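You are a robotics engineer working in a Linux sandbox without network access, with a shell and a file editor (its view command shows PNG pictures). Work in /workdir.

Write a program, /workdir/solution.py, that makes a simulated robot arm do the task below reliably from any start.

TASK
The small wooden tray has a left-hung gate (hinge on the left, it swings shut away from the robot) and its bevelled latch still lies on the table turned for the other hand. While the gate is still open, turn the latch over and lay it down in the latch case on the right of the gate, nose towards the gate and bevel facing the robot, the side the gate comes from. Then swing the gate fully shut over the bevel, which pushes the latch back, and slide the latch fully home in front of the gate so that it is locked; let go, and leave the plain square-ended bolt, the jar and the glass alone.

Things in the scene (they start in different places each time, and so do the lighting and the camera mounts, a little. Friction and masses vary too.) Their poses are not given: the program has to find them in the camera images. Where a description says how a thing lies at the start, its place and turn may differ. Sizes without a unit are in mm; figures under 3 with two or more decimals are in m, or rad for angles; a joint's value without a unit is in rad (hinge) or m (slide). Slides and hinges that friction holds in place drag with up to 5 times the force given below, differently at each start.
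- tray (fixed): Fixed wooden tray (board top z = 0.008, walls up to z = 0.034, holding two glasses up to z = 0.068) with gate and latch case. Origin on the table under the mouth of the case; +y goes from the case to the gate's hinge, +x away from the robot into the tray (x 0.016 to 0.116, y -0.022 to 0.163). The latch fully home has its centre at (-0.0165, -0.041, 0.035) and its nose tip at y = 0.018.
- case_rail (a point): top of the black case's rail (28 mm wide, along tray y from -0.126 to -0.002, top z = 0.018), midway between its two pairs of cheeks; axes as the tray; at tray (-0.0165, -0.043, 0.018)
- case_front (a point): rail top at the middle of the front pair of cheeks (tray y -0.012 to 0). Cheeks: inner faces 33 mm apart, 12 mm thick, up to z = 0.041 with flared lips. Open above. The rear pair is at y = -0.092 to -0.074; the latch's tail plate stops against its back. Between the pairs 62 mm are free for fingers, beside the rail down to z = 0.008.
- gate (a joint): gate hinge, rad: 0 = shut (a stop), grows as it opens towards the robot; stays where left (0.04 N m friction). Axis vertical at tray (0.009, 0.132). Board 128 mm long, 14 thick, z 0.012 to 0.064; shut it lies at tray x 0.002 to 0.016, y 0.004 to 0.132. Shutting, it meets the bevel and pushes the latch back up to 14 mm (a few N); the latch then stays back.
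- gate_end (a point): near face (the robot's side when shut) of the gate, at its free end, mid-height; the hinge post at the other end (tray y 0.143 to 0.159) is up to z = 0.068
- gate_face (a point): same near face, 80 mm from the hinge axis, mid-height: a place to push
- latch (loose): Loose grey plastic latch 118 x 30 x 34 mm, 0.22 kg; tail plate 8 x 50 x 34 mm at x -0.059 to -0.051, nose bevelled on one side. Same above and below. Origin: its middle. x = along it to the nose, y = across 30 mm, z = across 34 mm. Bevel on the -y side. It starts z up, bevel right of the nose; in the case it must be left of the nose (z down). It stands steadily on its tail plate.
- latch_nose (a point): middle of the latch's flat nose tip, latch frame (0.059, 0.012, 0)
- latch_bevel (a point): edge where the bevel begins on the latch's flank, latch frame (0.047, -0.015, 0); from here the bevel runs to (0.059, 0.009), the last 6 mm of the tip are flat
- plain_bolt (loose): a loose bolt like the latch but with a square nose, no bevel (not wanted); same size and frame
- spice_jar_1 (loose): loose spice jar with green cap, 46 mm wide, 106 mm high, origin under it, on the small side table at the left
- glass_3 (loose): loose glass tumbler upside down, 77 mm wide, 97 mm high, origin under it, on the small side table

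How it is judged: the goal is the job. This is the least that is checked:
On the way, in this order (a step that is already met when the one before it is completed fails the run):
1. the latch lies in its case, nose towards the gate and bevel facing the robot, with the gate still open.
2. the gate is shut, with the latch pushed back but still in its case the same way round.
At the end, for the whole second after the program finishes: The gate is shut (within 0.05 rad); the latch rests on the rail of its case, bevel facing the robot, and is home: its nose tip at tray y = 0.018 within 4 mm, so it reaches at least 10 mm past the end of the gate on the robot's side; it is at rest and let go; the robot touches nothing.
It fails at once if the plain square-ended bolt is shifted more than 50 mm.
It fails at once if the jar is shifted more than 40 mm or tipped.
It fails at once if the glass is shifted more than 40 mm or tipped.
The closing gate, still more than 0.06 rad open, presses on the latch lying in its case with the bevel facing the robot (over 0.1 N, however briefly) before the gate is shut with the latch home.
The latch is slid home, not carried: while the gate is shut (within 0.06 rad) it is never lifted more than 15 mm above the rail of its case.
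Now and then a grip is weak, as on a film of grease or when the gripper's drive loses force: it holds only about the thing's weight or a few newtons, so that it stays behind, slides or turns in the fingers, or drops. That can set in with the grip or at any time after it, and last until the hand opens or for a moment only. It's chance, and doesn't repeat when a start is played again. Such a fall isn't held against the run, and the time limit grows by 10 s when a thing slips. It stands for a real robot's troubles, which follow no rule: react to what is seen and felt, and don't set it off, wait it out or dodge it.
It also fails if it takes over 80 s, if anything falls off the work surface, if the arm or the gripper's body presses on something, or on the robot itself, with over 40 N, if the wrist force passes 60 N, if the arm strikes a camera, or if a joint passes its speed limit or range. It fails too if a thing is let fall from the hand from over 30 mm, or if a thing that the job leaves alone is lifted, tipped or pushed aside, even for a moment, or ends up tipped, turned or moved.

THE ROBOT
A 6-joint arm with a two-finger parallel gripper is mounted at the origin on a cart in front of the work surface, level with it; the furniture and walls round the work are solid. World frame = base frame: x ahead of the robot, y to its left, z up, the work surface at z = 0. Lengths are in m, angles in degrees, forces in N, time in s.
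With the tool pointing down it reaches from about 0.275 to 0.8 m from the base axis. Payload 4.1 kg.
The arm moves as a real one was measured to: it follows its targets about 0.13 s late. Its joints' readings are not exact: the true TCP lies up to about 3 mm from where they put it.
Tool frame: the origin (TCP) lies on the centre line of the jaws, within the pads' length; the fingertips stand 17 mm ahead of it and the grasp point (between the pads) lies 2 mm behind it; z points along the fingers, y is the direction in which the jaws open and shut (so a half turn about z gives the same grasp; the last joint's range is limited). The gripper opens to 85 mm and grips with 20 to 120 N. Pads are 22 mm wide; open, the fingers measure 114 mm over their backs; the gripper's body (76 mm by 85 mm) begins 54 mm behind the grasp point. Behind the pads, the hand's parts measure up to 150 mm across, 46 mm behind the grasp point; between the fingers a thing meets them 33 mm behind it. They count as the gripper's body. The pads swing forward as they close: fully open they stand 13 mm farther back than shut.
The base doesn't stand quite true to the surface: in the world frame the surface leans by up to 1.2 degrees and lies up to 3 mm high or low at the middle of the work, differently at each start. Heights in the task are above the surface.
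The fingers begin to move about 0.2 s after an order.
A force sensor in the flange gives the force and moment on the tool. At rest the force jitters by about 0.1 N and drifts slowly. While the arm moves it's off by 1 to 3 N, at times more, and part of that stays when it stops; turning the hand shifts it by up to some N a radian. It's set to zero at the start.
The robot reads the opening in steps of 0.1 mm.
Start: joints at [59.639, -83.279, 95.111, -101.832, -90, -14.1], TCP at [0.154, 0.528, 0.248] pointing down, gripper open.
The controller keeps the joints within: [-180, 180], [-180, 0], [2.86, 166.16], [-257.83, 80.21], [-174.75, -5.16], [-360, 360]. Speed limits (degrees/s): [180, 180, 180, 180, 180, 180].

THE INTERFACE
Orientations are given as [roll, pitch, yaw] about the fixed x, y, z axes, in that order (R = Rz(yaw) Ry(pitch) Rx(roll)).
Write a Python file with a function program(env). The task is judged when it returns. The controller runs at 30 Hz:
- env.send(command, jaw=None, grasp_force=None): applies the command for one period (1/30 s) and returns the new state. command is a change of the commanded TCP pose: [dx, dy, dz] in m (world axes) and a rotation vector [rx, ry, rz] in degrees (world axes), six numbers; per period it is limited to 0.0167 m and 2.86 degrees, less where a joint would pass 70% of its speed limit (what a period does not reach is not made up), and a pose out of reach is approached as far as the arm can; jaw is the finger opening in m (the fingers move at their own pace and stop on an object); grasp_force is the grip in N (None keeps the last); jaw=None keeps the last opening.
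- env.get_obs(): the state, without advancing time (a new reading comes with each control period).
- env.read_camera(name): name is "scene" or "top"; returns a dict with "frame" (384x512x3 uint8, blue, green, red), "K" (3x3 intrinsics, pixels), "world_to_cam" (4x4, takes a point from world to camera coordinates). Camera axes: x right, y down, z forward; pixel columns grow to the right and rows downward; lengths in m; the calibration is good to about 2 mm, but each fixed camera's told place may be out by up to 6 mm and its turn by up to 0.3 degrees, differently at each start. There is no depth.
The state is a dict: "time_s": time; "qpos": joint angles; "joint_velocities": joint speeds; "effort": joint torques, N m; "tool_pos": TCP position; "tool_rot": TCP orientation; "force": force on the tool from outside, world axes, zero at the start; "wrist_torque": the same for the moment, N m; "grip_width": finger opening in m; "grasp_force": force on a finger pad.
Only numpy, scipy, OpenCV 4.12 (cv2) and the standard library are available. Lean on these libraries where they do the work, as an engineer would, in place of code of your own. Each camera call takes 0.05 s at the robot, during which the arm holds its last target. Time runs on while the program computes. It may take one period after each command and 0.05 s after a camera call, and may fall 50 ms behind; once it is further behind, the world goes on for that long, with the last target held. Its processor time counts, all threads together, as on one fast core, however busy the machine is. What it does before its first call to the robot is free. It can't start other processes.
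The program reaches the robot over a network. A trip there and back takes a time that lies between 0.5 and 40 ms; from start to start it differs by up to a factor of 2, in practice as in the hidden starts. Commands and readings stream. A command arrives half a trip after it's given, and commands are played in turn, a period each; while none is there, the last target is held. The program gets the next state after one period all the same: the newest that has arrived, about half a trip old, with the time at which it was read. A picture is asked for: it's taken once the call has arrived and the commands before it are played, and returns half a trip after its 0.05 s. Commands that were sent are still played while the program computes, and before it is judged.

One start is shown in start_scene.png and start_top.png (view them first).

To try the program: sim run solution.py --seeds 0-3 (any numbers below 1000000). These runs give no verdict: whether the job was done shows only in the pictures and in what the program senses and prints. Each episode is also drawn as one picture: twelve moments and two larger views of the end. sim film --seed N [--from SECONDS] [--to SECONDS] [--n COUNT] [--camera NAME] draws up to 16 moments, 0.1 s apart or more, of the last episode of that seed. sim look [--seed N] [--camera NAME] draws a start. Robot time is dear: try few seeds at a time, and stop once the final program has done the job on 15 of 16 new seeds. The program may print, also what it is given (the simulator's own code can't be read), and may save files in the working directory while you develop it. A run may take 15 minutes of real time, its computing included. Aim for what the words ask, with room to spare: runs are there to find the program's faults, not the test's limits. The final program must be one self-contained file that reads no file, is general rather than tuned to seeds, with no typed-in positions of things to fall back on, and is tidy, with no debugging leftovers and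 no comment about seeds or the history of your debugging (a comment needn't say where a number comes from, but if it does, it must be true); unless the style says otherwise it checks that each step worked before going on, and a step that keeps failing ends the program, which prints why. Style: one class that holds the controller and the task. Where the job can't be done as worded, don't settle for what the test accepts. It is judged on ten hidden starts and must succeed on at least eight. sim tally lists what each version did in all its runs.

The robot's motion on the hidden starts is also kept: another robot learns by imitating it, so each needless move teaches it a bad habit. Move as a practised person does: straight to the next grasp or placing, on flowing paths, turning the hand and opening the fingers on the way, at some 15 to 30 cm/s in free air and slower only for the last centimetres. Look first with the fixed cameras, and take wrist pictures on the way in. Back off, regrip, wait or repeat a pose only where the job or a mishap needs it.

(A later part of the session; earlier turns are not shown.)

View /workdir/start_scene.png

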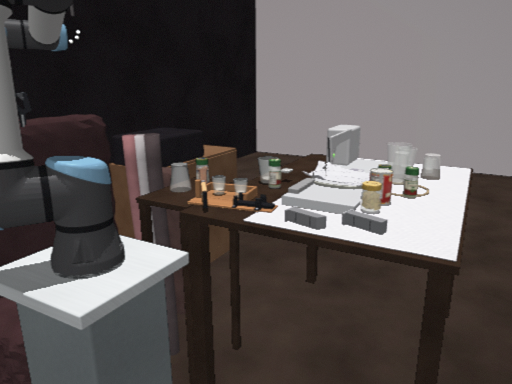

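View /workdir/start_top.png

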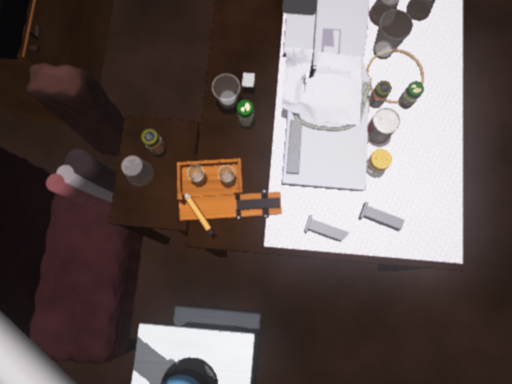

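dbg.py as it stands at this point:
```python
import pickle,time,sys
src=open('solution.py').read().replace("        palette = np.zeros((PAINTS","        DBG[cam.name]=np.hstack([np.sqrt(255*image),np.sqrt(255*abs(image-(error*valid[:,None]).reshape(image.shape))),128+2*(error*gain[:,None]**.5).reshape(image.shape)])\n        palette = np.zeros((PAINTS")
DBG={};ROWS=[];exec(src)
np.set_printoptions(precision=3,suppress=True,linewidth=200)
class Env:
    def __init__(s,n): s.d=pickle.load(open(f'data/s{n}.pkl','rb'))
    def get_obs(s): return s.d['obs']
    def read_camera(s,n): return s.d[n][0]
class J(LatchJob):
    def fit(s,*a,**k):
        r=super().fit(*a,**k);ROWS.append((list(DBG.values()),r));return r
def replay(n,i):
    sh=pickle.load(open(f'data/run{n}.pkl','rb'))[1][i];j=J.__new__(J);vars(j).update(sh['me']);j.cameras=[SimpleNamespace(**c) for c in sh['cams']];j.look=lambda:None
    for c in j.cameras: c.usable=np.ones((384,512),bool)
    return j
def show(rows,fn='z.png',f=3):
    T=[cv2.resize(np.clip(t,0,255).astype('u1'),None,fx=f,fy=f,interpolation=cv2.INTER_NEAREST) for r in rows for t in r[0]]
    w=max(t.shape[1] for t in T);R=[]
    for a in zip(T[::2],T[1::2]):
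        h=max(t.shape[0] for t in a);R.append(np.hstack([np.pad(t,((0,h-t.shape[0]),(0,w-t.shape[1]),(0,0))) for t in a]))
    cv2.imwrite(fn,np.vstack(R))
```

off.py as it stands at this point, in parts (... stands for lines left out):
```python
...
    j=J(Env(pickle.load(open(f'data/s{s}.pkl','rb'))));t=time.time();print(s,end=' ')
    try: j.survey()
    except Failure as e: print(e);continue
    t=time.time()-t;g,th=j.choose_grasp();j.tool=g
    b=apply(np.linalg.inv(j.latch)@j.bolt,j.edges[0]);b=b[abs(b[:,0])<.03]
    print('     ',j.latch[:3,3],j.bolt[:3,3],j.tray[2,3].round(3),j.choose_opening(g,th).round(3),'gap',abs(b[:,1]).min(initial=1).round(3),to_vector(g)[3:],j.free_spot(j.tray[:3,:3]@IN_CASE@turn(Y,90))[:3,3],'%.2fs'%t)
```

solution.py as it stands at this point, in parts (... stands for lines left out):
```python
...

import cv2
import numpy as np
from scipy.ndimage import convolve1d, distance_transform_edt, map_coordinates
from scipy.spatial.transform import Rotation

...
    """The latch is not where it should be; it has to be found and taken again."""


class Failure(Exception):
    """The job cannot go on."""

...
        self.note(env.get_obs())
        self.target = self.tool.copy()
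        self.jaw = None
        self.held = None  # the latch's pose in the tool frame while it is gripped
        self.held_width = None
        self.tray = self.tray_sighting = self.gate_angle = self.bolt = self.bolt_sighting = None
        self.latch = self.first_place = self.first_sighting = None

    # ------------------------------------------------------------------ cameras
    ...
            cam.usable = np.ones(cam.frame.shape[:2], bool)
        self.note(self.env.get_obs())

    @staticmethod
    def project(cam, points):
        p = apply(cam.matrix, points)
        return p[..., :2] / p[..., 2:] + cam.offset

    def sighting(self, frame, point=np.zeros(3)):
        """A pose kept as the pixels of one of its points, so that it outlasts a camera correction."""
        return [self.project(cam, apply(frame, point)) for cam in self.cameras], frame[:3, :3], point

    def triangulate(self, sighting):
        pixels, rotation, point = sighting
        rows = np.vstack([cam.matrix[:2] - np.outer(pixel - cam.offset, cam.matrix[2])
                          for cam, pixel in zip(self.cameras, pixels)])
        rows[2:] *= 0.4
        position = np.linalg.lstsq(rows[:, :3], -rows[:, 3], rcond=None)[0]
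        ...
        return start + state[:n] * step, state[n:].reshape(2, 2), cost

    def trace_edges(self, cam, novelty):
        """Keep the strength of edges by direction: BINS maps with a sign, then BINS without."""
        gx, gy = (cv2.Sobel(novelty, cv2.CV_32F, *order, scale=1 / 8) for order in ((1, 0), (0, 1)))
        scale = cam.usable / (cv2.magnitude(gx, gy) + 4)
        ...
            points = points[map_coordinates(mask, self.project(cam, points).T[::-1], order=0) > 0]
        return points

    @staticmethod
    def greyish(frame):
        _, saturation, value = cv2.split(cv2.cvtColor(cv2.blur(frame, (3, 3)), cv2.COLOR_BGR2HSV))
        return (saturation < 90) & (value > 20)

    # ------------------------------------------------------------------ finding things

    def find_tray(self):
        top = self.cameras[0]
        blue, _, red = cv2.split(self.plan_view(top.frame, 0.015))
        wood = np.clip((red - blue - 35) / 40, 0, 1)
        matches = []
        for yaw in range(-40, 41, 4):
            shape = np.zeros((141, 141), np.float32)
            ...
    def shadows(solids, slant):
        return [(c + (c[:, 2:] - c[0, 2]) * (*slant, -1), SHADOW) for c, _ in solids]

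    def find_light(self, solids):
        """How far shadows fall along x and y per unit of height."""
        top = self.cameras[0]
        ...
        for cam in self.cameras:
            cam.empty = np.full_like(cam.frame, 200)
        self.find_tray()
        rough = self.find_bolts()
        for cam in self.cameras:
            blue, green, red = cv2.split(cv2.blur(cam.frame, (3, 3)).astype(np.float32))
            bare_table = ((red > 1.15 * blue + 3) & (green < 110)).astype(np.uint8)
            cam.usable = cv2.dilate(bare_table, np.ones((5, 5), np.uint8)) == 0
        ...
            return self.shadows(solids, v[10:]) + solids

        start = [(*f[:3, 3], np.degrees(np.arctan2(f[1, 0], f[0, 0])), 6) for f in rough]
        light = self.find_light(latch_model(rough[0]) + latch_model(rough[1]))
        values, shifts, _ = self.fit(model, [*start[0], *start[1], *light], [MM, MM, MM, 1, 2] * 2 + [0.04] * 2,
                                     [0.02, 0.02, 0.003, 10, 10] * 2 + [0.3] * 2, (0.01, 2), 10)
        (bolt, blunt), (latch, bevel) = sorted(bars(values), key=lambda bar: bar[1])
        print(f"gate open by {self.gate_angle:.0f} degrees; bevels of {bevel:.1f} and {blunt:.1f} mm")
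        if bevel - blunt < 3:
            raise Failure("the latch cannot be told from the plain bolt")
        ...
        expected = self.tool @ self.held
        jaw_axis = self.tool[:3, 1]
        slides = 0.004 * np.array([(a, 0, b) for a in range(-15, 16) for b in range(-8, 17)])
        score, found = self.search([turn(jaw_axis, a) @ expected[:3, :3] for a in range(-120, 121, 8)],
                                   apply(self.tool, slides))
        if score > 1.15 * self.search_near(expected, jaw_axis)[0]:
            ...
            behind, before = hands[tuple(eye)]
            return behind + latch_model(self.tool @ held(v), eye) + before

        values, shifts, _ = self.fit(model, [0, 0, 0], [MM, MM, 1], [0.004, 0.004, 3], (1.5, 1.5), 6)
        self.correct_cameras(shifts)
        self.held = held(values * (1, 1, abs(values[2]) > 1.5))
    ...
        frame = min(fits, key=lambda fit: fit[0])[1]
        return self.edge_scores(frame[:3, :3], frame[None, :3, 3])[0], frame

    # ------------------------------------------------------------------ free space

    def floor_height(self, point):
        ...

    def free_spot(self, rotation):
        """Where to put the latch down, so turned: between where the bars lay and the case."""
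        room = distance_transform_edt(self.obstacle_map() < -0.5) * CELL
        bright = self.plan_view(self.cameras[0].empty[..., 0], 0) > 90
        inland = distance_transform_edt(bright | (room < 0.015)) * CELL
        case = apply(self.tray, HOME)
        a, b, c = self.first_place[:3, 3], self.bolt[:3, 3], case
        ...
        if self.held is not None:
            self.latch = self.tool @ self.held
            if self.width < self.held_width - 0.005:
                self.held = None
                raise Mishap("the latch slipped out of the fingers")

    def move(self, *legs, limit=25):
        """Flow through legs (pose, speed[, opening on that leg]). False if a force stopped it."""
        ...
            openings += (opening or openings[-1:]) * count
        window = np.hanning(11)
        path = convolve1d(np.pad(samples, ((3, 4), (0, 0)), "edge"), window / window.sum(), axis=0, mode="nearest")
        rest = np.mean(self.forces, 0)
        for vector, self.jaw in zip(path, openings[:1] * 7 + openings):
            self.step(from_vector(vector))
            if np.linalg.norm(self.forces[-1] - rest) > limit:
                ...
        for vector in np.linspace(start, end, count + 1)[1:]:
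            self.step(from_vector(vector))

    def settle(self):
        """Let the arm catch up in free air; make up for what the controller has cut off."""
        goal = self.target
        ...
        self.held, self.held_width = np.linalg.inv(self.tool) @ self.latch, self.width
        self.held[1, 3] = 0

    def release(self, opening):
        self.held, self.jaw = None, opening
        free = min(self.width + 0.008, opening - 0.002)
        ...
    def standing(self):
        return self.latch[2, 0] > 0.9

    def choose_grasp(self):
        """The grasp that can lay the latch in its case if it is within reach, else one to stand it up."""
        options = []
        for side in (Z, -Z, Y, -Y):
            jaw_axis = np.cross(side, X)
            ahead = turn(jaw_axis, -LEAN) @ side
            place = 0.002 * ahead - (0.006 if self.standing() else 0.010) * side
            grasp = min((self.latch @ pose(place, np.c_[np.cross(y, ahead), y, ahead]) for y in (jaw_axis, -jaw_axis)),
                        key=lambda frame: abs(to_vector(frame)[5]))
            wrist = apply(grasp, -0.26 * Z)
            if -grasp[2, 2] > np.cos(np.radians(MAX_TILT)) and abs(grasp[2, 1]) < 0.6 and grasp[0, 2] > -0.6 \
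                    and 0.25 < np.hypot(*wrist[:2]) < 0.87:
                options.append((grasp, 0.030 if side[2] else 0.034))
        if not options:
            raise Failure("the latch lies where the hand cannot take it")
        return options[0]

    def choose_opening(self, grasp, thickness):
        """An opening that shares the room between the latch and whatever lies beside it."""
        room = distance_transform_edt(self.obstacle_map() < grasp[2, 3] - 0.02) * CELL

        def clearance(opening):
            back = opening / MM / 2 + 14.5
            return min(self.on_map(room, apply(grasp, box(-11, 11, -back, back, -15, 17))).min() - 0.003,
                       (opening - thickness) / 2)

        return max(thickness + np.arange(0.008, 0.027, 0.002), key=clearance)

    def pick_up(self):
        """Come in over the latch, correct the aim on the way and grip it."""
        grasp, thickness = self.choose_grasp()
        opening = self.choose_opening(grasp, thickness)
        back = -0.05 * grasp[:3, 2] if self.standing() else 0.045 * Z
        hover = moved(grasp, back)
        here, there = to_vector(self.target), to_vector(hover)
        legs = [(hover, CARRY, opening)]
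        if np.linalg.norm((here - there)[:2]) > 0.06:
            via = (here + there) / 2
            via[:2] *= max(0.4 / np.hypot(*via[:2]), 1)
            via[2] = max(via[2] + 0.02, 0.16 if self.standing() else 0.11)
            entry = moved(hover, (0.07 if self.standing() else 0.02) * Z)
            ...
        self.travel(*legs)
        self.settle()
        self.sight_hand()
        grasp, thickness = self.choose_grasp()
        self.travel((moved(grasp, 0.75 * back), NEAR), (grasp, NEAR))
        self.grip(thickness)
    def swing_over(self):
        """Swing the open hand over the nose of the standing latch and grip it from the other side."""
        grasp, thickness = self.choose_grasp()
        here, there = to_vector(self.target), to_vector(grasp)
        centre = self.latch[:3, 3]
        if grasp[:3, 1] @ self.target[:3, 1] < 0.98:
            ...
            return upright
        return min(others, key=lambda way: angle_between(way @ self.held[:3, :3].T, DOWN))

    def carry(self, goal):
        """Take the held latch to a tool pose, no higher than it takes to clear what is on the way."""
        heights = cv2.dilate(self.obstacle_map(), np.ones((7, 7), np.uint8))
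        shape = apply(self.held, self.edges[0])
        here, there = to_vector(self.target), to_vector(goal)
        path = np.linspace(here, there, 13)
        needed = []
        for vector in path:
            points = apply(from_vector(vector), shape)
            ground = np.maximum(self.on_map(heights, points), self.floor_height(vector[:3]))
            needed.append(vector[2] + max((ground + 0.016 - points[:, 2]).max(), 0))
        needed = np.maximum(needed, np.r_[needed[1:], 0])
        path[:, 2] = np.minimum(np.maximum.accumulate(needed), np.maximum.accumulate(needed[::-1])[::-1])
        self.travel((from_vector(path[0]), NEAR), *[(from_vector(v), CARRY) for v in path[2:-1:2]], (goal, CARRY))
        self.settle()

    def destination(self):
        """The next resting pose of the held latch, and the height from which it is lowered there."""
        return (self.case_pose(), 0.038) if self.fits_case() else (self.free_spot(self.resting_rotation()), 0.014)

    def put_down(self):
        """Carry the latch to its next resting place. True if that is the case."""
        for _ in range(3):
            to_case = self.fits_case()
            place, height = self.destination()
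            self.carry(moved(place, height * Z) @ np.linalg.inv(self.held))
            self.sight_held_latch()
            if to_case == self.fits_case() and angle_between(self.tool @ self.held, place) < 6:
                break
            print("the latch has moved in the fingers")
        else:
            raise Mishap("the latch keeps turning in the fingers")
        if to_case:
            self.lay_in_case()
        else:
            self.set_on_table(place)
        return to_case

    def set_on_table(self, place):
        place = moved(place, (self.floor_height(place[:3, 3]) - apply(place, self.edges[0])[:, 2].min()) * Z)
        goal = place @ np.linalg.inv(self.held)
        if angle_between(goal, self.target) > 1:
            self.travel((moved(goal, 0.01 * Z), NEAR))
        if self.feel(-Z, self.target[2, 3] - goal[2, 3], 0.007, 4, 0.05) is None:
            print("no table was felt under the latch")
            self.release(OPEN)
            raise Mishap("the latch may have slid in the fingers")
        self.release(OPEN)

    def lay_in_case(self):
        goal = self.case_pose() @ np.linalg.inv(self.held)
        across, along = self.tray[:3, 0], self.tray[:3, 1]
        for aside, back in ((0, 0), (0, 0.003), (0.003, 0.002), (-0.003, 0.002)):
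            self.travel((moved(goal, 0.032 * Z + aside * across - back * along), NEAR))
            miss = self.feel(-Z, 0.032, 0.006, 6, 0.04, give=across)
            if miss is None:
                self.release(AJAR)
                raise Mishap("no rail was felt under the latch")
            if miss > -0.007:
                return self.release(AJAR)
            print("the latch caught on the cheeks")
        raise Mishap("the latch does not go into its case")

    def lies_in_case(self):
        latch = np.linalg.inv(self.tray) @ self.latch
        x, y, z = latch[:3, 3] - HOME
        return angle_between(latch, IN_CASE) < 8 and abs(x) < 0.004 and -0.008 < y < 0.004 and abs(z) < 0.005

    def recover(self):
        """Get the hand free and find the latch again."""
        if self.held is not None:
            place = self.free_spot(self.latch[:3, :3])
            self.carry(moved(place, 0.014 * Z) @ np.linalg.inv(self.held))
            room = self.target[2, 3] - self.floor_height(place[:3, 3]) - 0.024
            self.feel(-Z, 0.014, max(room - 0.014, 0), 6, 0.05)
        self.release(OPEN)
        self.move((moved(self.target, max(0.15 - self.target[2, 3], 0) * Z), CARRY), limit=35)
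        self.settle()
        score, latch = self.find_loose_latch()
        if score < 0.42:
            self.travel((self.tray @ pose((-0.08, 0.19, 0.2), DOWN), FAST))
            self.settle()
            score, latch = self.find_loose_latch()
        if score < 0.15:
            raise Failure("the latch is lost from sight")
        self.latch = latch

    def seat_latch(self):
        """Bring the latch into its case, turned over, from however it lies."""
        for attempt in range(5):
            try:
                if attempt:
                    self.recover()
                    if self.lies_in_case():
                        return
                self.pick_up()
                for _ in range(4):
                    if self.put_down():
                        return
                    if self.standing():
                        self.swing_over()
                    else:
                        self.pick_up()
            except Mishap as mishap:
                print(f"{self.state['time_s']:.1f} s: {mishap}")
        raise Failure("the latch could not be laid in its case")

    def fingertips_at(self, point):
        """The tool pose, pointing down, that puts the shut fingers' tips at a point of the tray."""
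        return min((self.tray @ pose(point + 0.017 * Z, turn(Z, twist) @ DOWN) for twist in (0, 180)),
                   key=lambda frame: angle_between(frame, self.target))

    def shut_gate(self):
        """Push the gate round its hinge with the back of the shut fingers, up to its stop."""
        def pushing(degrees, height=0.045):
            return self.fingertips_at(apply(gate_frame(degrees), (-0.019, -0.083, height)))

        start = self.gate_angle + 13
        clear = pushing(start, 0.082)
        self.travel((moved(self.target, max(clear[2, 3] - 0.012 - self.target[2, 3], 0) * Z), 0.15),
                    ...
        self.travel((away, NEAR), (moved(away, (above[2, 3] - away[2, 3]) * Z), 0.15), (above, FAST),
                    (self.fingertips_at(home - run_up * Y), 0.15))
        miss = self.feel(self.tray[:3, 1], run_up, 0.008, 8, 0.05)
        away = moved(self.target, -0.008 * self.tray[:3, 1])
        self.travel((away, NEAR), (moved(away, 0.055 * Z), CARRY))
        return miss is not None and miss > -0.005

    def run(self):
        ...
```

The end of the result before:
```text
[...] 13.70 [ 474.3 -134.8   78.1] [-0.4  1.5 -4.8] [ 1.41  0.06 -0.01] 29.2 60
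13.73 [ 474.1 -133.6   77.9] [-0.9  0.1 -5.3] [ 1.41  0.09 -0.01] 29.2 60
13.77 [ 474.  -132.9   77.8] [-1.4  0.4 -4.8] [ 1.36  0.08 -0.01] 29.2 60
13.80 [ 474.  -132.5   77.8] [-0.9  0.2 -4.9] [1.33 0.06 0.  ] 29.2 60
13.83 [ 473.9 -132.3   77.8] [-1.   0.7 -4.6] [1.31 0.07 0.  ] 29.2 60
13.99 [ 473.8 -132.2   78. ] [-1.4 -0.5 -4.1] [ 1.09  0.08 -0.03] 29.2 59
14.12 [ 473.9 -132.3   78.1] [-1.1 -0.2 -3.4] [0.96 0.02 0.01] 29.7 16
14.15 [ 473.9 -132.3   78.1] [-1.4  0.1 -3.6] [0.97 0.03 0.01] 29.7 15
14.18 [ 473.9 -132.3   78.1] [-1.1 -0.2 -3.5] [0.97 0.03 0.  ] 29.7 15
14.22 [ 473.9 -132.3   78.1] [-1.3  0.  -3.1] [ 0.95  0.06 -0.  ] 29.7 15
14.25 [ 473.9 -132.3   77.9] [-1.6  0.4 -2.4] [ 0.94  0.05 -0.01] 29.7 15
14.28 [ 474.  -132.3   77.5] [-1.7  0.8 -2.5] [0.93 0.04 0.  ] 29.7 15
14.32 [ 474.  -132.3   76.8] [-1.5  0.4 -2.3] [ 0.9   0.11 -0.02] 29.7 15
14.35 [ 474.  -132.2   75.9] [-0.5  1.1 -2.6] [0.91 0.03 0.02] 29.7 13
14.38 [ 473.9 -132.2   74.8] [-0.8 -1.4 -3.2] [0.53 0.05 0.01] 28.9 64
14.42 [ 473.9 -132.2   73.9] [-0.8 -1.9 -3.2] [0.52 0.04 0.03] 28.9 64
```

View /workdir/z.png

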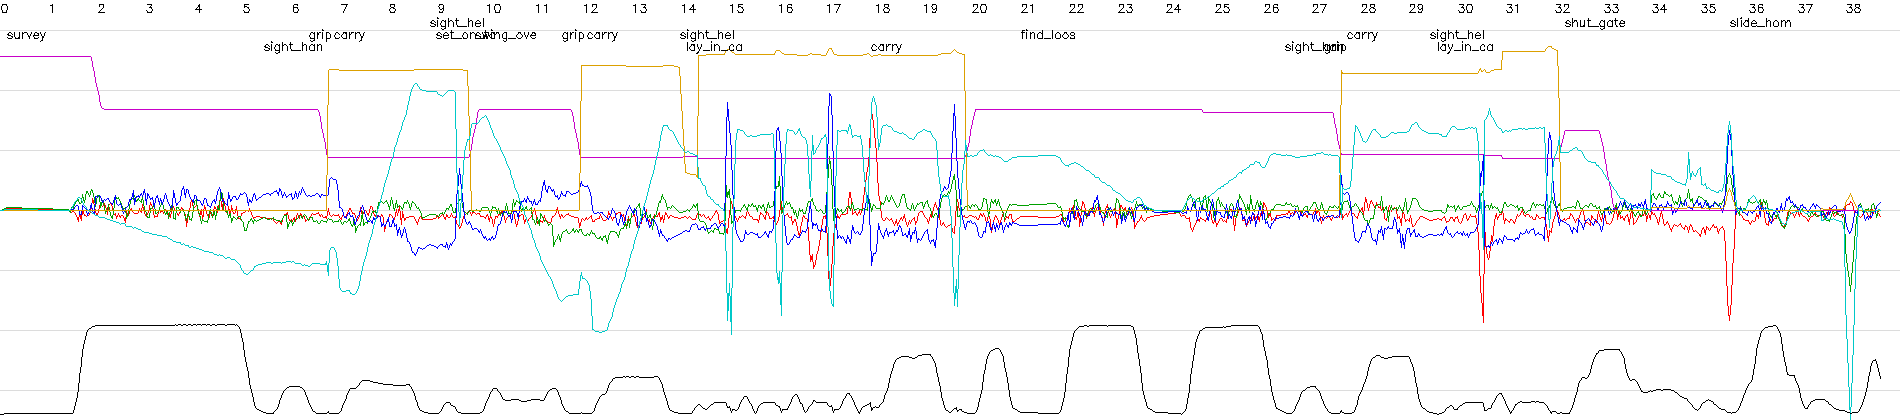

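```bash
cd /workdir; cat > t6.py <<'E'
from dbg import *
P=[]
for s in (0,1,3,4,10,13,15,32):
    j=J(Env(s));j.survey();c=j.cameras[1];c.offset=j.first_sighting[0][1]-j.project(c,j.latch[:3,3])
    u=np.arange(-46,46,2.);P.append(np.mean([map_coordinates(c.frame.mean(2),j.project(c,apply(j.latch,np.c_[u*MM,u*0-.0155,u*0+z])).T[::-1],order=1) for z in np.linspace(-.01,.01,9)],0))
for a,b in zip(u,np.mean(P,0)): print(int(a),round(b,1),end=' | ')
E
python3 t6.py | tail -1
```

```text
-46 81.6 | -44 81.8 | -42 81.8 | -40 81.7 | -38 81.7 | -36 81.8 | -34 81.9 | -32 81.7 | -30 80.3 | -28 72.9 | -26 68.7 | -24 71.1 | -22 76.8 | -20 81.6 | -18 82.1 | -16 82.1 | -14 82.1 | -12 82.0 | -10 82.0 | -8 82.0 | -6 81.9 | -4 81.9 | -2 81.9 | 0 82.2 | 2 82.1 | 4 82.2 | 6 82.3 | 8 82.3 | 10 82.2 | 12 82.2 | 14 82.3 | 16 82.4 | 18 82.2 | 20 80.8 | 22 73.8 | 24 69.0 | 26 71.0 | 28 77.0 | 30 81.2 | 32 82.3 | 34 82.2 | 36 82.2 | 38 82.2 | 40 82.2 | 42 82.3 | 44 82.3 |
```

```bash
cd /workdir; cat > ed.py <<'E'
s=open('solution.py').read()
def cut(a,b,new):
    global s
    i=s.index(a);j=s.index(b,i);s=s[:i]+new+s[j:]
def rep(a,b):
    global s
    assert s.count(a)==1,(a,s.count(a));s=s.replace(a,b)
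def save(): open('solution.py','w').write(s)
E
python3 - <<'E'
from ed import *
rep('''class Failure(''','''class Shifted(Mishap):
    """The latch is still between the fingers, but may have moved in them."""


class Failure(''')
rep('''        self.held_width = None
''','''        self.held_width = None
        self.faltered = False  # the grip has been weak since the latch was last seen in it
''')
cut('''            blue, green, red = cv2.split(cv2.blur''','''
        def bars''','''            cam.usable = self.cloth(cam, solids)
''')
rep('''        rough = self.find_bolts()
''','''        rough = self.find_bolts()
        solids = latch_model(rough[0]) + latch_model(rough[1])
''')
rep("self.find_light(latch_model(rough[0]) + latch_model(rough[1]))","self.find_light(solids)")
rep('''    def find_light(''','''    def cloth(self, cam, solids):
        """Mask of the bright patch on which the solids lie."""
        grey = cv2.cvtColor(cam.frame, cv2.COLOR_BGR2GRAY)
        around = self.silhouette(cam, solids, 12) > 0
        _, patches = cv2.connectedComponents((grey > 0.75 * np.percentile(grey[around], 85)).astype(np.uint8))
        bright = np.isin(patches, np.unique(patches[around])) & (patches > 0)
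        hull = cv2.convexHull(cv2.findNonZero(bright.astype(np.uint8)))
        return cv2.erode(cv2.fillConvexPoly(np.zeros_like(grey), hull, 1), np.ones((3, 3), np.uint8)) > 0

    def find_light(''')
rep("BINS maps with a sign, then BINS without","BINS maps with a sign, then half as many without")
cut('''        score, found = self.search([turn(jaw''','''        hands = {''','''        _, found = self.search([turn(jaw_axis, a) @ expected[:3, :3] for a in range(-120, 121, 8)],
                               apply(self.tool, slides))
        score, found = self.search_near(found, jaw_axis)
        if self.faltered or score > 1.15 * self.search_near(expected, jaw_axis)[0]:
            self.held = np.linalg.inv(self.tool) @ found
            self.held[1, 3] = 0
''')
cut('''        values, shifts, _ = self.fit(model, [0, 0, 0]''','''    # ------------------------------------------------------------------ free space''','''        values, shifts, cost = self.fit(model, [0, 0, 0], [MM, MM, 1], [0.004, 0.004, 4], (1.5, 1.5))
        if score < 0.12 or cost > 0.8:
            raise Mishap("the latch is not seen in the hand")
        self.correct_cameras(shifts)
        self.held = held(values * (1, 1, abs(values[2]) > 1.5))
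        self.faltered = False

    def refine_loose_latch(self, rough, on_table):
        """Fit the latch near a rough pose. Returns the cost and the pose."""
        def latch(v):
            return pose(rough[:3, 3] + v[:3], turn(v[3:], 1) @ rough[:3, :3])

        def model(v, eye):
            reach = np.linalg.norm((rough[:3, 3] - eye)[:2])
            return latch_model(latch(v), eye) + [(c, IGNORE) for c, middle in others if middle[0] < rough[0, 3]
                                                 and np.linalg.norm((middle - eye)[:2]) < reach + 0.03]

        cheeks = [solid for solid in TRAY if solid[1] == BLACK and solid[0][-1, 2] > 0.03]
        others = [(c, c.mean(0)) for c, _ in latch_model(self.bolt, bevel=0) + placed(self.tray, cheeks)]
        spread = [0.005, 0.005, 0.001, 0.01, 0.01, 5] if on_table else [0.005] * 3 + [5] * 3
        values, _, cost = self.fit(model, np.zeros(6), [MM] * 3 + [2, 2, 1], spread, (0.2, 0.5))
        return cost, latch(values)

    def find_loose_latch(self):
        """Look for the latch at rest in any way. Returns how well the pictures bear it out, and its pose."""
        masks = [cv2.erode(mask, np.ones((3, 3), np.uint8)) for mask in self.look_for_changes()]
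        floor = self.floor_height(self.latch[:3, 3])
        room = self.room_above(-0.5)
        flat = [np.eye(3), turn(X, 180)]
        on_flank = [turn(Y, 5) @ turn(X, roll) for roll in (90, -90)]
        propped = [turn(Y, pitch) @ way for pitch in (-30, -15, 0, 15, 30) for way in flat]
        matches = []
        for ways, heights in ((flat, [0.017]), (on_flank, [0.02]), ([turn(Y, -90)], [0.059]),
                              (propped, [0.027, 0.035, 0.043, 0.051, 0.059])):
            centres = self.candidates(masks, floor + np.array(heights))
            centres = centres[np.linalg.norm(centres[:, :2] - self.latch[:2, 3], axis=1) < 0.2]
            if ways is propped:
                centres = centres[self.on_map(room, centres) < 0.055]
            _, frame = self.search([turn(Z, yaw) @ way for way in ways for yaw in range(0, 360, 10)], centres)
            matches.append((*self.search_near(frame), ways is not propped))
        score = max(match[0] for match in matches)
        fits = []
        for merit, frame, on_table in matches:
            for roll in (0, 180) if merit >= 0.85 * score else ():
                cost, latch = self.refine_loose_latch(frame @ pose(rotation=turn(X, roll)), on_table)
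                fits.append((cost * (1 if on_table else 1.25), latch))
        return score, min(fits, key=lambda fit: fit[0])[1]

''')
rep('''    @staticmethod
    def on_map''','''    def room_above(self, height):
        """Distance of each cell from the nearest obstacle that reaches above a height."""
        return cv2.distanceTransform((self.obstacle_map() < height).astype(np.uint8), cv2.DIST_L2, 5) * CELL

    @staticmethod
    def on_map''')
rep("distance_transform_edt(self.obstacle_map() < -0.5) * CELL","self.room_above(-0.5)")
rep("0) > 90","0) > 115")
rep("distance_transform_edt(bright | (room < 0.015)) * CELL","cv2.distanceTransform((bright | (room < 0.015)).astype(np.uint8), cv2.DIST_L2, 5) * CELL")
rep("convolve1d, distance_transform_edt, ","convolve1d, ")
rep('''                raise Mishap("the latch slipped out of the fingers")
''','''                self.halt()
                raise Mishap("the latch slipped out of the fingers")
            self.faltered |= self.grip_is_weak()

    def grip_is_weak(self):
        return self.state["grasp_force"] < 0.6 * GRIP_FORCE
''')
cut('''        rest = np.mean(self.forces, 0)
        for vector''','''    def settle''','''        rest, faltered = np.mean(self.forces, 0), self.faltered
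        for vector, self.jaw in zip(path, openings[:1] * 7 + openings):
            self.step(from_vector(vector))
            if np.linalg.norm(self.forces[-1] - rest) > limit:
                self.halt()
                raise Mishap("the hand met something on its way")
            if self.faltered and not faltered:
                raise Shifted("the grip has given way")

    def halt(self):
        """Take back the part of the command that the arm has not yet followed."""
        start, end = to_vector(self.target), self.nearest_vector(self.tool, to_vector(self.target))
        count = int(max(np.linalg.norm((end - start)[:3]) / 0.012, np.linalg.norm((end - start)[3:]) / 2.5)) + 1
        for vector in np.linspace(start, end, count + 1)[1:]:
            self.step(from_vector(vector))

''')
rep('''                self.held = None
                self.halt()
''','''                self.held = None
''')
cut('''    def move(''','''            seconds =''','''    @staticmethod
    def nearest_vector(frame, start):
        """A pose as a vector, with the twist that the last joint reaches soonest from `start`."""
        end = to_vector(frame)
        end[5] = min((t for t in end[5] + np.array([-360, 0, 360]) if abs(t) < 200), key=lambda t: abs(t - start[5]))
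        return end

    def travel(self, *legs, limit=22):
        """Flow through legs (pose, speed[, opening on that leg]), rounding the corners."""
        samples, openings = [to_vector(self.target)], [self.jaw]
        for goal, speed, *opening in legs:
            start, end = samples[-1], self.nearest_vector(goal, samples[-1])
''')
cut('''    def feel(''','''    def release''','''    def feel(self, goal, direction, beyond, force, speed, give=np.zeros(3)):
        """Advance along `direction` until `force` resists, creeping from just before the goal.

        The hand lines up with the goal as it sets off, and yields to side forces along `give`.
        Returns how far past the goal the contact came, or None if there was none within `beyond`.
        """
        rest, start = np.mean(self.forces, 0), to_vector(self.target)
        depth = (self.target - goal)[:3, 3] @ direction
        misfit = start - self.nearest_vector(moved(goal, depth * direction), start)
        line, pace, waited = self.nearest_vector(goal, start), 0, 0
        while waited < 5:
            pace = min(pace + 0.012, speed, CREEP + 6 * max(-depth - 0.003, 0))
            depth = min(depth + pace / RATE, beyond)
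            waited += depth >= beyond
            misfit *= 0.65
            side = (self.forces[-1] - rest) @ give
            line[:3] += give * np.sign(side) * np.clip(abs(side) - 2, 0, 8) * 0.05 * MM
            self.step(moved(from_vector(line + misfit), depth * direction))
            if (rest - self.forces[-1]) @ direction > force:
                reached = (self.tool - goal)[:3, 3] @ direction
                self.step(moved(self.target, (reached - depth) * direction))
                return reached
        return None

    def grip(self, thickness):
        """Shut the fingers on the latch; take a fresh hold if they come down weakly."""
        for _ in range(3):
            self.jaw = 0.0
            widths = deque(maxlen=3)
            for count in range(45):
                self.step(self.target)
                widths.append(self.width)
                if count > 10 and np.ptp(widths) < 0.0003:
                    break
            if abs(self.width - thickness) > 0.003:
                raise Mishap(f"the fingers shut to {self.width / MM:.0f} mm")
            if not self.grip_is_weak():
                self.held, self.held_width = np.linalg.inv(self.tool) @ self.latch, self.width
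                self.held[1, 3], self.faltered = 0, False
                return
            print("the grip is weak")
            self.release(thickness + 0.008)
        raise Failure("the fingers do not grip firmly")

''')
cut('''    def choose_grasp''','''        hover = moved''','''    def choose_grasp(self):
        """The grasp that can lay the latch in its case if it is within reach, else one to stand it up.

        Returns the tool pose in the latch's frame, the thickness gripped and the opening to come in with.
        """
        for side in (Z, -Z, Y, -Y):
            jaw_axis = np.cross(side, X)
            ahead = turn(jaw_axis, -LEAN) @ side
            place = 0.002 * ahead - (0.006 if self.standing() else 0.010) * side
            grasp = min((pose(place, np.c_[np.cross(y, ahead), y, ahead]) for y in (jaw_axis, -jaw_axis)),
                        key=lambda frame: abs(to_vector(self.latch @ frame)[5]))
            tool = self.latch @ grasp
            if (-tool[2, 2] < np.cos(np.radians(MAX_TILT)) or abs(tool[2, 1]) > 0.7 or tool[0, 2] < -0.6
                    or not 0.25 < np.hypot(*apply(tool, -0.26 * Z)[:2]) < 0.87):
                continue
            thickness = 0.030 if side[2] else 0.034
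            room = self.room_above(tool[2, 3] - 0.02)
            for slide in (0, 0.01, -0.01, 0.02, -0.02, 0.035):
                slid = moved(grasp, slide * X)
                clearance, opening = self.best_opening(self.latch @ slid, thickness, room)
                if clearance >= 0.002:
                    return slid, thickness, opening
        raise Failure("the latch lies where the hand cannot take it")

    def best_opening(self, tool, thickness, room):
        """The clearance and opening at which the fingers share the room between the latch and its neighbours."""
        def clearance(opening):
            back = opening / MM / 2 + 14.5
            return min(self.on_map(room, apply(tool, box(-11, 11, -back, back, -15, 17))).min() - 0.002,
                       (opening - thickness) / 2)

        return max((clearance(opening), opening) for opening in thickness + np.arange(0.008, 0.027, 0.002))

    def pick_up(self):
        """Come in over the latch, correct the aim on the way and grip it."""
        hold, thickness, opening = self.choose_grasp()
        grasp = self.latch @ hold
        back = -0.05 * grasp[:3, 2] if self.standing() else 0.045 * Z
''')
cut('''        grasp, thickness = self.choose_grasp()
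        self.travel((moved''','''        legs = []''','''        grasp = self.latch @ hold
        self.travel((moved(grasp, 0.8 * back), NEAR), (grasp, 0.08), limit=9)
        self.grip(thickness)

    def swing_over(self):
        """Swing the open hand over the nose of the standing latch and grip it from the other side."""
        hold, thickness, _ = self.choose_grasp()
        grasp, centre = self.latch @ hold, self.latch[:3, 3]
        here, there = to_vector(self.target), to_vector(grasp)
        if grasp[:3, 1] @ self.target[:3, 1] < 0.98:
            above = pose(centre + 0.1 * Z, self.target[:3, :3])
            self.travel((above, CARRY), (pose(above[:3, 3], grasp[:3, :3]), CARRY))
            self.pick_up()
            return
''')
rep('''    def carry(self, goal):
        """Take the held latch to a tool pose, no higher than it takes to clear what is on the way."""''','''    def carry(self, place, margin=0.016):
        """Take the held latch to a pose, no higher than it takes to clear what is on the way."""
        goal = place @ np.linalg.inv(self.held)''')
rep("here, there = to_vector(self.target), to_vector(goal)\n        path = np.linspace(here, there, 13)","here = to_vector(self.target)\n        path = np.linspace(here, self.nearest_vector(goal, here), 13)")
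rep("ground + 0.016 -","ground + margin -")
cut('''    def destination''','''    def fingertips_at''','''    def put_down(self):
        """Carry the latch to its case if this grip can, else to the table. True for the case."""
        for _ in range(5):
            to_case = self.fits_case()
            place = self.case_pose() if to_case else self.free_spot(self.resting_rotation())
            doubt = 0.035 if self.faltered else 0
            try:
                self.carry(moved(place, ((0.039 if to_case else 0.015) + doubt) * Z), 0.016 + doubt)
                self.sight_held_latch()
                place = self.case_pose() if to_case else place
                latch = self.tool @ self.held
                if (to_case != self.fits_case() or angle_between(latch, place) > 5
                        or to_case and np.linalg.norm((latch - place)[:2, 3]) > 0.01):
                    print("the latch has moved in the fingers")
                    continue
                if to_case:
                    self.lay_in_case()
                else:
                    self.set_on_table(place)
                return to_case
            except Shifted as shift:
                print(shift)
                for _ in range(6):
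                    self.step(self.target)
                if self.grip_is_weak():
                    raise Mishap("the grip is too weak to carry the latch") from shift
                self.faltered = True
        raise Mishap("the latch cannot be put down with this grip")

    def set_on_table(self, place):
        place = moved(place, (self.floor_height(place[:3, 3]) - apply(place, self.edges[0])[:, 2].min()) * Z)
        place[:2, 3] = (self.target @ self.held)[:2, 3]
        miss = self.feel(place @ np.linalg.inv(self.held), -Z, 0.007, 4, 0.05)
        if miss is not None and miss < -0.008 and not self.grip_is_weak():
            raise Shifted("the latch touched down too soon")
        self.release(OPEN)
        if miss is None or self.faltered or not self.standing():
            raise Mishap("the latch is not sure to stand")

    def lay_in_case(self):
        miss = self.feel(self.case_pose() @ np.linalg.inv(self.held), -Z, 0.005, 6, 0.045, give=self.tray[:3, 0])
        if miss is not None and miss < -0.005 and not self.grip_is_weak():
            raise Shifted("the latch caught on the case")
        self.release(AJAR)
        if miss is None or self.faltered:
            raise Mishap("the latch is not sure to lie on the rail")

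    def lower_and_let_go(self):
        """Bring a latch that is badly held down to the table."""
        if not self.grip_is_weak():
            self.carry(moved(self.free_spot(self.resting_rotation()), 0.03 * Z), 0.03)
        elif self.on_map(self.room_above(-0.5), apply(self.latch, self.edges[0])).min() < 0.01:
            spot = self.free_spot(self.latch[:3, :3])
            self.travel((moved(self.target, (spot - self.latch)[:3, 3] * (1, 1, 0)), CARRY))
        height = self.floor_height(self.latch[:3, 3]) + (0.056 if self.latch[2, 0] > 0.96 else 0.026)
        self.feel(moved(self.target, min(height - self.target[2, 3], 0) * Z), -Z, 0, 6, 0.05)

    def recover(self):
        """Get the hand free and out of the cameras' way, and find the latch again."""
        if self.held is not None:
            self.lower_and_let_go()
        self.release(max(AJAR, self.jaw))
        for aside in (0.34, 0.55):
            rise = moved(self.target, max(0.15 - self.target[2, 3], 0) * Z)
            self.travel((rise, 0.15), (pose((0.42, min(self.latch[1, 3] + aside, 0.25), 0.19), DOWN), FAST))
            self.settle()
            score, latch = self.find_loose_latch()
            if score > 0.2:
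                self.latch = latch
                return
        raise Failure("the latch is lost from sight")

    def short_of_home(self):
        """How far behind its home the latch lies, or None unless it lies in its case the right way round."""
        latch = np.linalg.inv(self.tray) @ self.latch
        x, y, z = latch[:3, 3] - HOME
        seated = angle_between(latch, IN_CASE) < 10 and abs(x) < 0.005 and -0.03 < y < 0.005 and abs(z) < 0.005
        return -y if seated else None

    def seat_latch(self):
        """Bring the latch into its case, turned over, from however it lies."""
        for attempt in range(6):
            try:
                if attempt:
                    self.recover()
                    short = self.short_of_home()
                    if short is not None and (short < 0.007 or self.slide_home(short)):
                        return
                self.pick_up()
                for _ in range(3):
                    if self.put_down():
                        return
                    self.swing_over()
            except Mishap as mishap:
                print(mishap)
        raise Failure("the latch could not be laid in its case")

''')
cut('''        start = self.gate_angle + 13''','''        away = moved(self.target, -0.008''','''        start = max(self.gate_angle + 13, 20)
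        clear = pushing(start, 0.082)
        self.travel((moved(self.target, max(clear[2, 3] - 0.012 - self.target[2, 3], 0) * Z), 0.15),
                    (clear, CARRY, 0.0), (pushing(start, 0.05), 0.15),
                    *[(pushing(a), NEAR if a > 18 else 0.05) for a in np.linspace(start - 6, 6, 9)])
        for force in (7, 16):
            miss = self.feel(pushing(0), self.tray[:3, 0], 0.008, force, 0.03)
            if miss is not None and miss > -0.005:
                self.gate_angle = 0
                return
        raise Failure("the gate does not come to its stop")

    def slide_home(self, short=0.014):
        """Push on the tail plate until it meets the rear cheeks. True if it got there."""
        home = np.array([HOME[0], HOME[1] - 0.059 - 0.011, 0.028])
        behind = home - (short + 0.012) * Y
        away = moved(self.target, -0.006 * self.tray[:3, 0])
        above = self.fingertips_at(behind + 0.042 * Z)
        self.travel((away, NEAR), (moved(away, max(above[2, 3] - away[2, 3], 0) * Z), 0.15), (above, FAST, 0.0),
                    (self.fingertips_at(behind), 0.15), limit=30)
        miss = self.feel(self.fingertips_at(home), self.tray[:3, 1], 0.006, 8, 0.05)
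''')
rep("        return miss is not None and miss > -0.005","        return miss is not None and miss > -0.004")
save()
E
sed -i 's/t=time.time()-t;g,th=j.choose_grasp();/t=time.time()-t;g,th,op=j.choose_grasp();sl=g[0,3];g=j.latch@g;/; s/^    print(.     .*/    print("      op %.3f slide %.3f gap %.3f"%(op,sl,abs(b[:,1]).min(initial=1)))/' off.py; OPENBLAS_NUM_THREADS=1 python3 off.py | paste - - | sed 's/gate open by//'
```

```text
0 c0.38 2513 0.55 0.50 c0.18  59 degrees; bevels of 11.3 and 0.4 mm	      op 0.056 slide -0.001 gap 1.000
1 c0.34 2427 0.53 0.52 c0.29  48 degrees; bevels of 12.7 and 1.5 mm	      op 0.056 slide -0.001 gap 1.000
2 c0.74 2342 0.51 0.47 c0.18  55 degrees; bevels of 10.5 and -1.9 mm	      op 0.056 slide -0.001 gap 1.000
3 c0.26 3439 0.49 0.38 c0.20  45 degrees; bevels of 13.7 and -0.1 mm	      op 0.056 slide -0.001 gap 0.064
4 c0.34 3165 0.49 0.36 c0.20  55 degrees; bevels of 13.2 and 0.8 mm	      op 0.050 slide -0.001 gap 0.052
5 c0.28 2570 0.48 0.34 c0.38  44 degrees; bevels of 10.0 and -1.0 mm	      op 0.056 slide -0.001 gap 0.070
6 c0.29 3761 0.53 0.48 c0.13  63 degrees; bevels of 12.2 and 0.3 mm	      op 0.056 slide -0.001 gap 0.092
7 c0.30 2306 0.47 0.43 c0.18  49 degrees; bevels of 11.2 and -1.5 mm	      op 0.038 slide -0.001 gap 0.041
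8 c0.31 3224 0.51 0.40 c0.19  60 degrees; bevels of 12.8 and 0.0 mm	      op 0.056 slide -0.001 gap 0.075
9 c0.40 3136 0.51 0.48 c0.16  57 degrees; bevels of 11.6 and -0.7 mm	      op 0.054 slide -0.001 gap 0.056
10 c0.31 2366 0.48 0.39 c0.14  52 degrees; bevels of 9.9 and -2.5 mm	      op 0.056 slide -0.001 gap 0.062
11 c0.60 3967 0.47 0.48 c0.15  46 degrees; bevels of 13.0 and -0.4 mm	      op 0.056 slide -0.001 gap 0.061
12 c0.26 3629 0.52 0.47 c0.18  50 degrees; bevels of 11.6 and -0.8 mm	      op 0.056 slide -0.001 gap 0.086
13 c0.24 3887 0.55 0.42 c0.16  44 degrees; bevels of 11.8 and -1.2 mm	      op 0.056 slide -0.001 gap 0.084
14 c0.25 3100 0.45 0.43 c0.13  56 degrees; bevels of 11.7 and 0.0 mm	      op 0.050 slide -0.001 gap 0.054
15 c0.36 3509 0.50 0.39 c0.19  54 degrees; bevels of 11.5 and -0.3 mm	      op 0.056 slide -0.001 gap 0.062
16 c0.39 3411 0.51 0.50 c0.20  55 degrees; bevels of 12.9 and 3.7 mm	      op 0.056 slide -0.001 gap 0.095
17 c0.31 3457 0.46 0.45 c0.12  47 degrees; bevels of 12.8 and 1.1 mm	      op 0.048 slide -0.001 gap 0.046
18 c0.32 3082 0.47 0.42 c0.13  62 degrees; bevels of 12.5 and 1.0 mm	      op 0.044 slide -0.001 gap 0.043
19 c0.32 2613 0.47 0.44 c0.21  49 degrees; bevels of 10.5 and -1.4 mm	      op 0.052 slide -0.001 gap 0.048
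20 c0.65 3293 0.47 0.44 c0.19  51 degrees; bevels of 12.6 and 0.0 mm	      op 0.056 slide -0.001 gap 0.079
21 c0.41 4124 0.47 0.33 c0.34  55 degrees; bevels of 12.7 and 5.1 mm	      op 0.050 slide -0.001 gap 0.053
22 c0.37 3155 0.51 0.48 c0.21  52 degrees; bevels of 11.7 and -0.2 mm	      op 0.056 slide -0.001 gap 0.066
23 c0.49 3342 0.44 0.35 c0.13  57 degrees; bevels of 10.6 and -0.3 mm	      op 0.046 slide -0.001 gap 0.045
24 c0.40 2906 0.50 0.36 c0.31  54 degrees; bevels of 12.0 and -0.3 mm	      op 0.056 slide -0.001 gap 0.070
25 c0.60 3198 0.44 0.39 c0.14  42 degrees; bevels of 14.1 and 0.5 mm	      op 0.056 slide -0.001 gap 0.076
26 c0.32 3967 0.47 0.44 c0.14  59 degrees; bevels of 12.8 and 1.7 mm	      op 0.044 slide -0.001 gap 0.045
27 c0.35 3314 0.46 0.44 c0.18  61 degrees; bevels of 11.2 and -0.2 mm	      op 0.056 slide -0.001 gap 0.067
28 c0.35 3096 0.52 0.43 c0.24  44 degrees; bevels of 13.5 and 0.4 mm	      op 0.056 slide -0.001 gap 1.000
29 c0.35 3040 0.44 0.47 c0.16  46 degrees; bevels of 12.7 and 1.4 mm	      op 0.056 slide -0.001 gap 0.083
30 c0.65 3802 0.50 0.40 c0.18  58 degrees; bevels of 14.1 and 1.4 mm	      op 0.052 slide -0.001 gap 0.051
31 c0.42 3684 0.49 0.52 c0.18  57 degrees; bevels of 13.6 and 0.4 mm	      op 0.056 slide -0.001 gap 1.000
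32 c0.22 3107 0.56 0.36 c0.26  57 degrees; bevels of 11.7 and -0.1 mm	      op 0.056 slide -0.001 gap 0.065
33 c0.51 2862 0.50 0.39 c0.34  55 degrees; bevels of 11.9 and -5.3 mm	      op 0.054 slide -0.001 gap 0.055
34 c0.29 4274 0.51 0.39 c0.14  52 degrees; bevels of 11.9 and 0.8 mm	      op 0.056 slide -0.001 gap 0.070
35 c0.42 3188 0.47 0.46 c0.13  45 degrees; bevels of 12.4 and 0.6 mm	      op 0.046 slide -0.001 gap 0.050
36 c0.36 3355 0.48 0.49 c0.17  56 degrees; bevels of 11.6 and 1.4 mm	      op 0.052 slide -0.001 gap 0.053
37 c0.36 3543 0.51 0.43 c0.17  50 degrees; bevels of 12.3 and 0.8 mm	      op 0.048 slide -0.001 gap 0.045
38 c0.44 3492 0.44 0.40 c0.18  62 degrees; bevels of 10.4 and -0.4 mm	      op 0.056 slide -0.001 gap 0.055
39 c0.33 2792 0.45 0.42 c0.10  54 degrees; bevels of 12.7 and 0.6 mm	      op 0.044 slide -0.001 gap 0.043
40 c0.46 3664 0.47 0.42 c0.19  57 degrees; bevels of 11.3 and 1.7 mm	      op 0.056 slide -0.001 gap 0.067
41 c0.29 3598 0.50 0.49 c0.17  60 degrees; bevels of 12.4 and 1.2 mm	      op 0.056 slide -0.001 gap 1.000
42 c0.38 4414 0.45 0.43 c0.14  44 degrees; bevels of 11.1 and 0.3 mm	      op 0.050 slide -0.001 gap 0.050
43 c0.28 3267 0.43 0.42 c0.24  55 degrees; bevels of 9.9 and -1.5 mm	      op 0.056 slide -0.001 gap 0.076
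44 c0.56 2073 0.46 0.38 c0.24  46 degrees; bevels of 15.0 and 2.0 mm	      op 0.056 slide -0.001 gap 0.064
45 c0.66 4024 0.42 0.43 c0.13  53 degrees; bevels of 11.3 and 0.5 mm	      op 0.056 slide -0.001 gap 0.061
46 c0.34 4225 0.46 0.38 c0.15  62 degrees; bevels of 12.5 and -0.3 mm	      op 0.056 slide -0.001 gap 0.070
47 c0.30 2972 0.49 0.42 c0.25  62 degrees; bevels of 12.0 and 1.7 mm	      op 0.056 slide -0.001 gap 1.000
```

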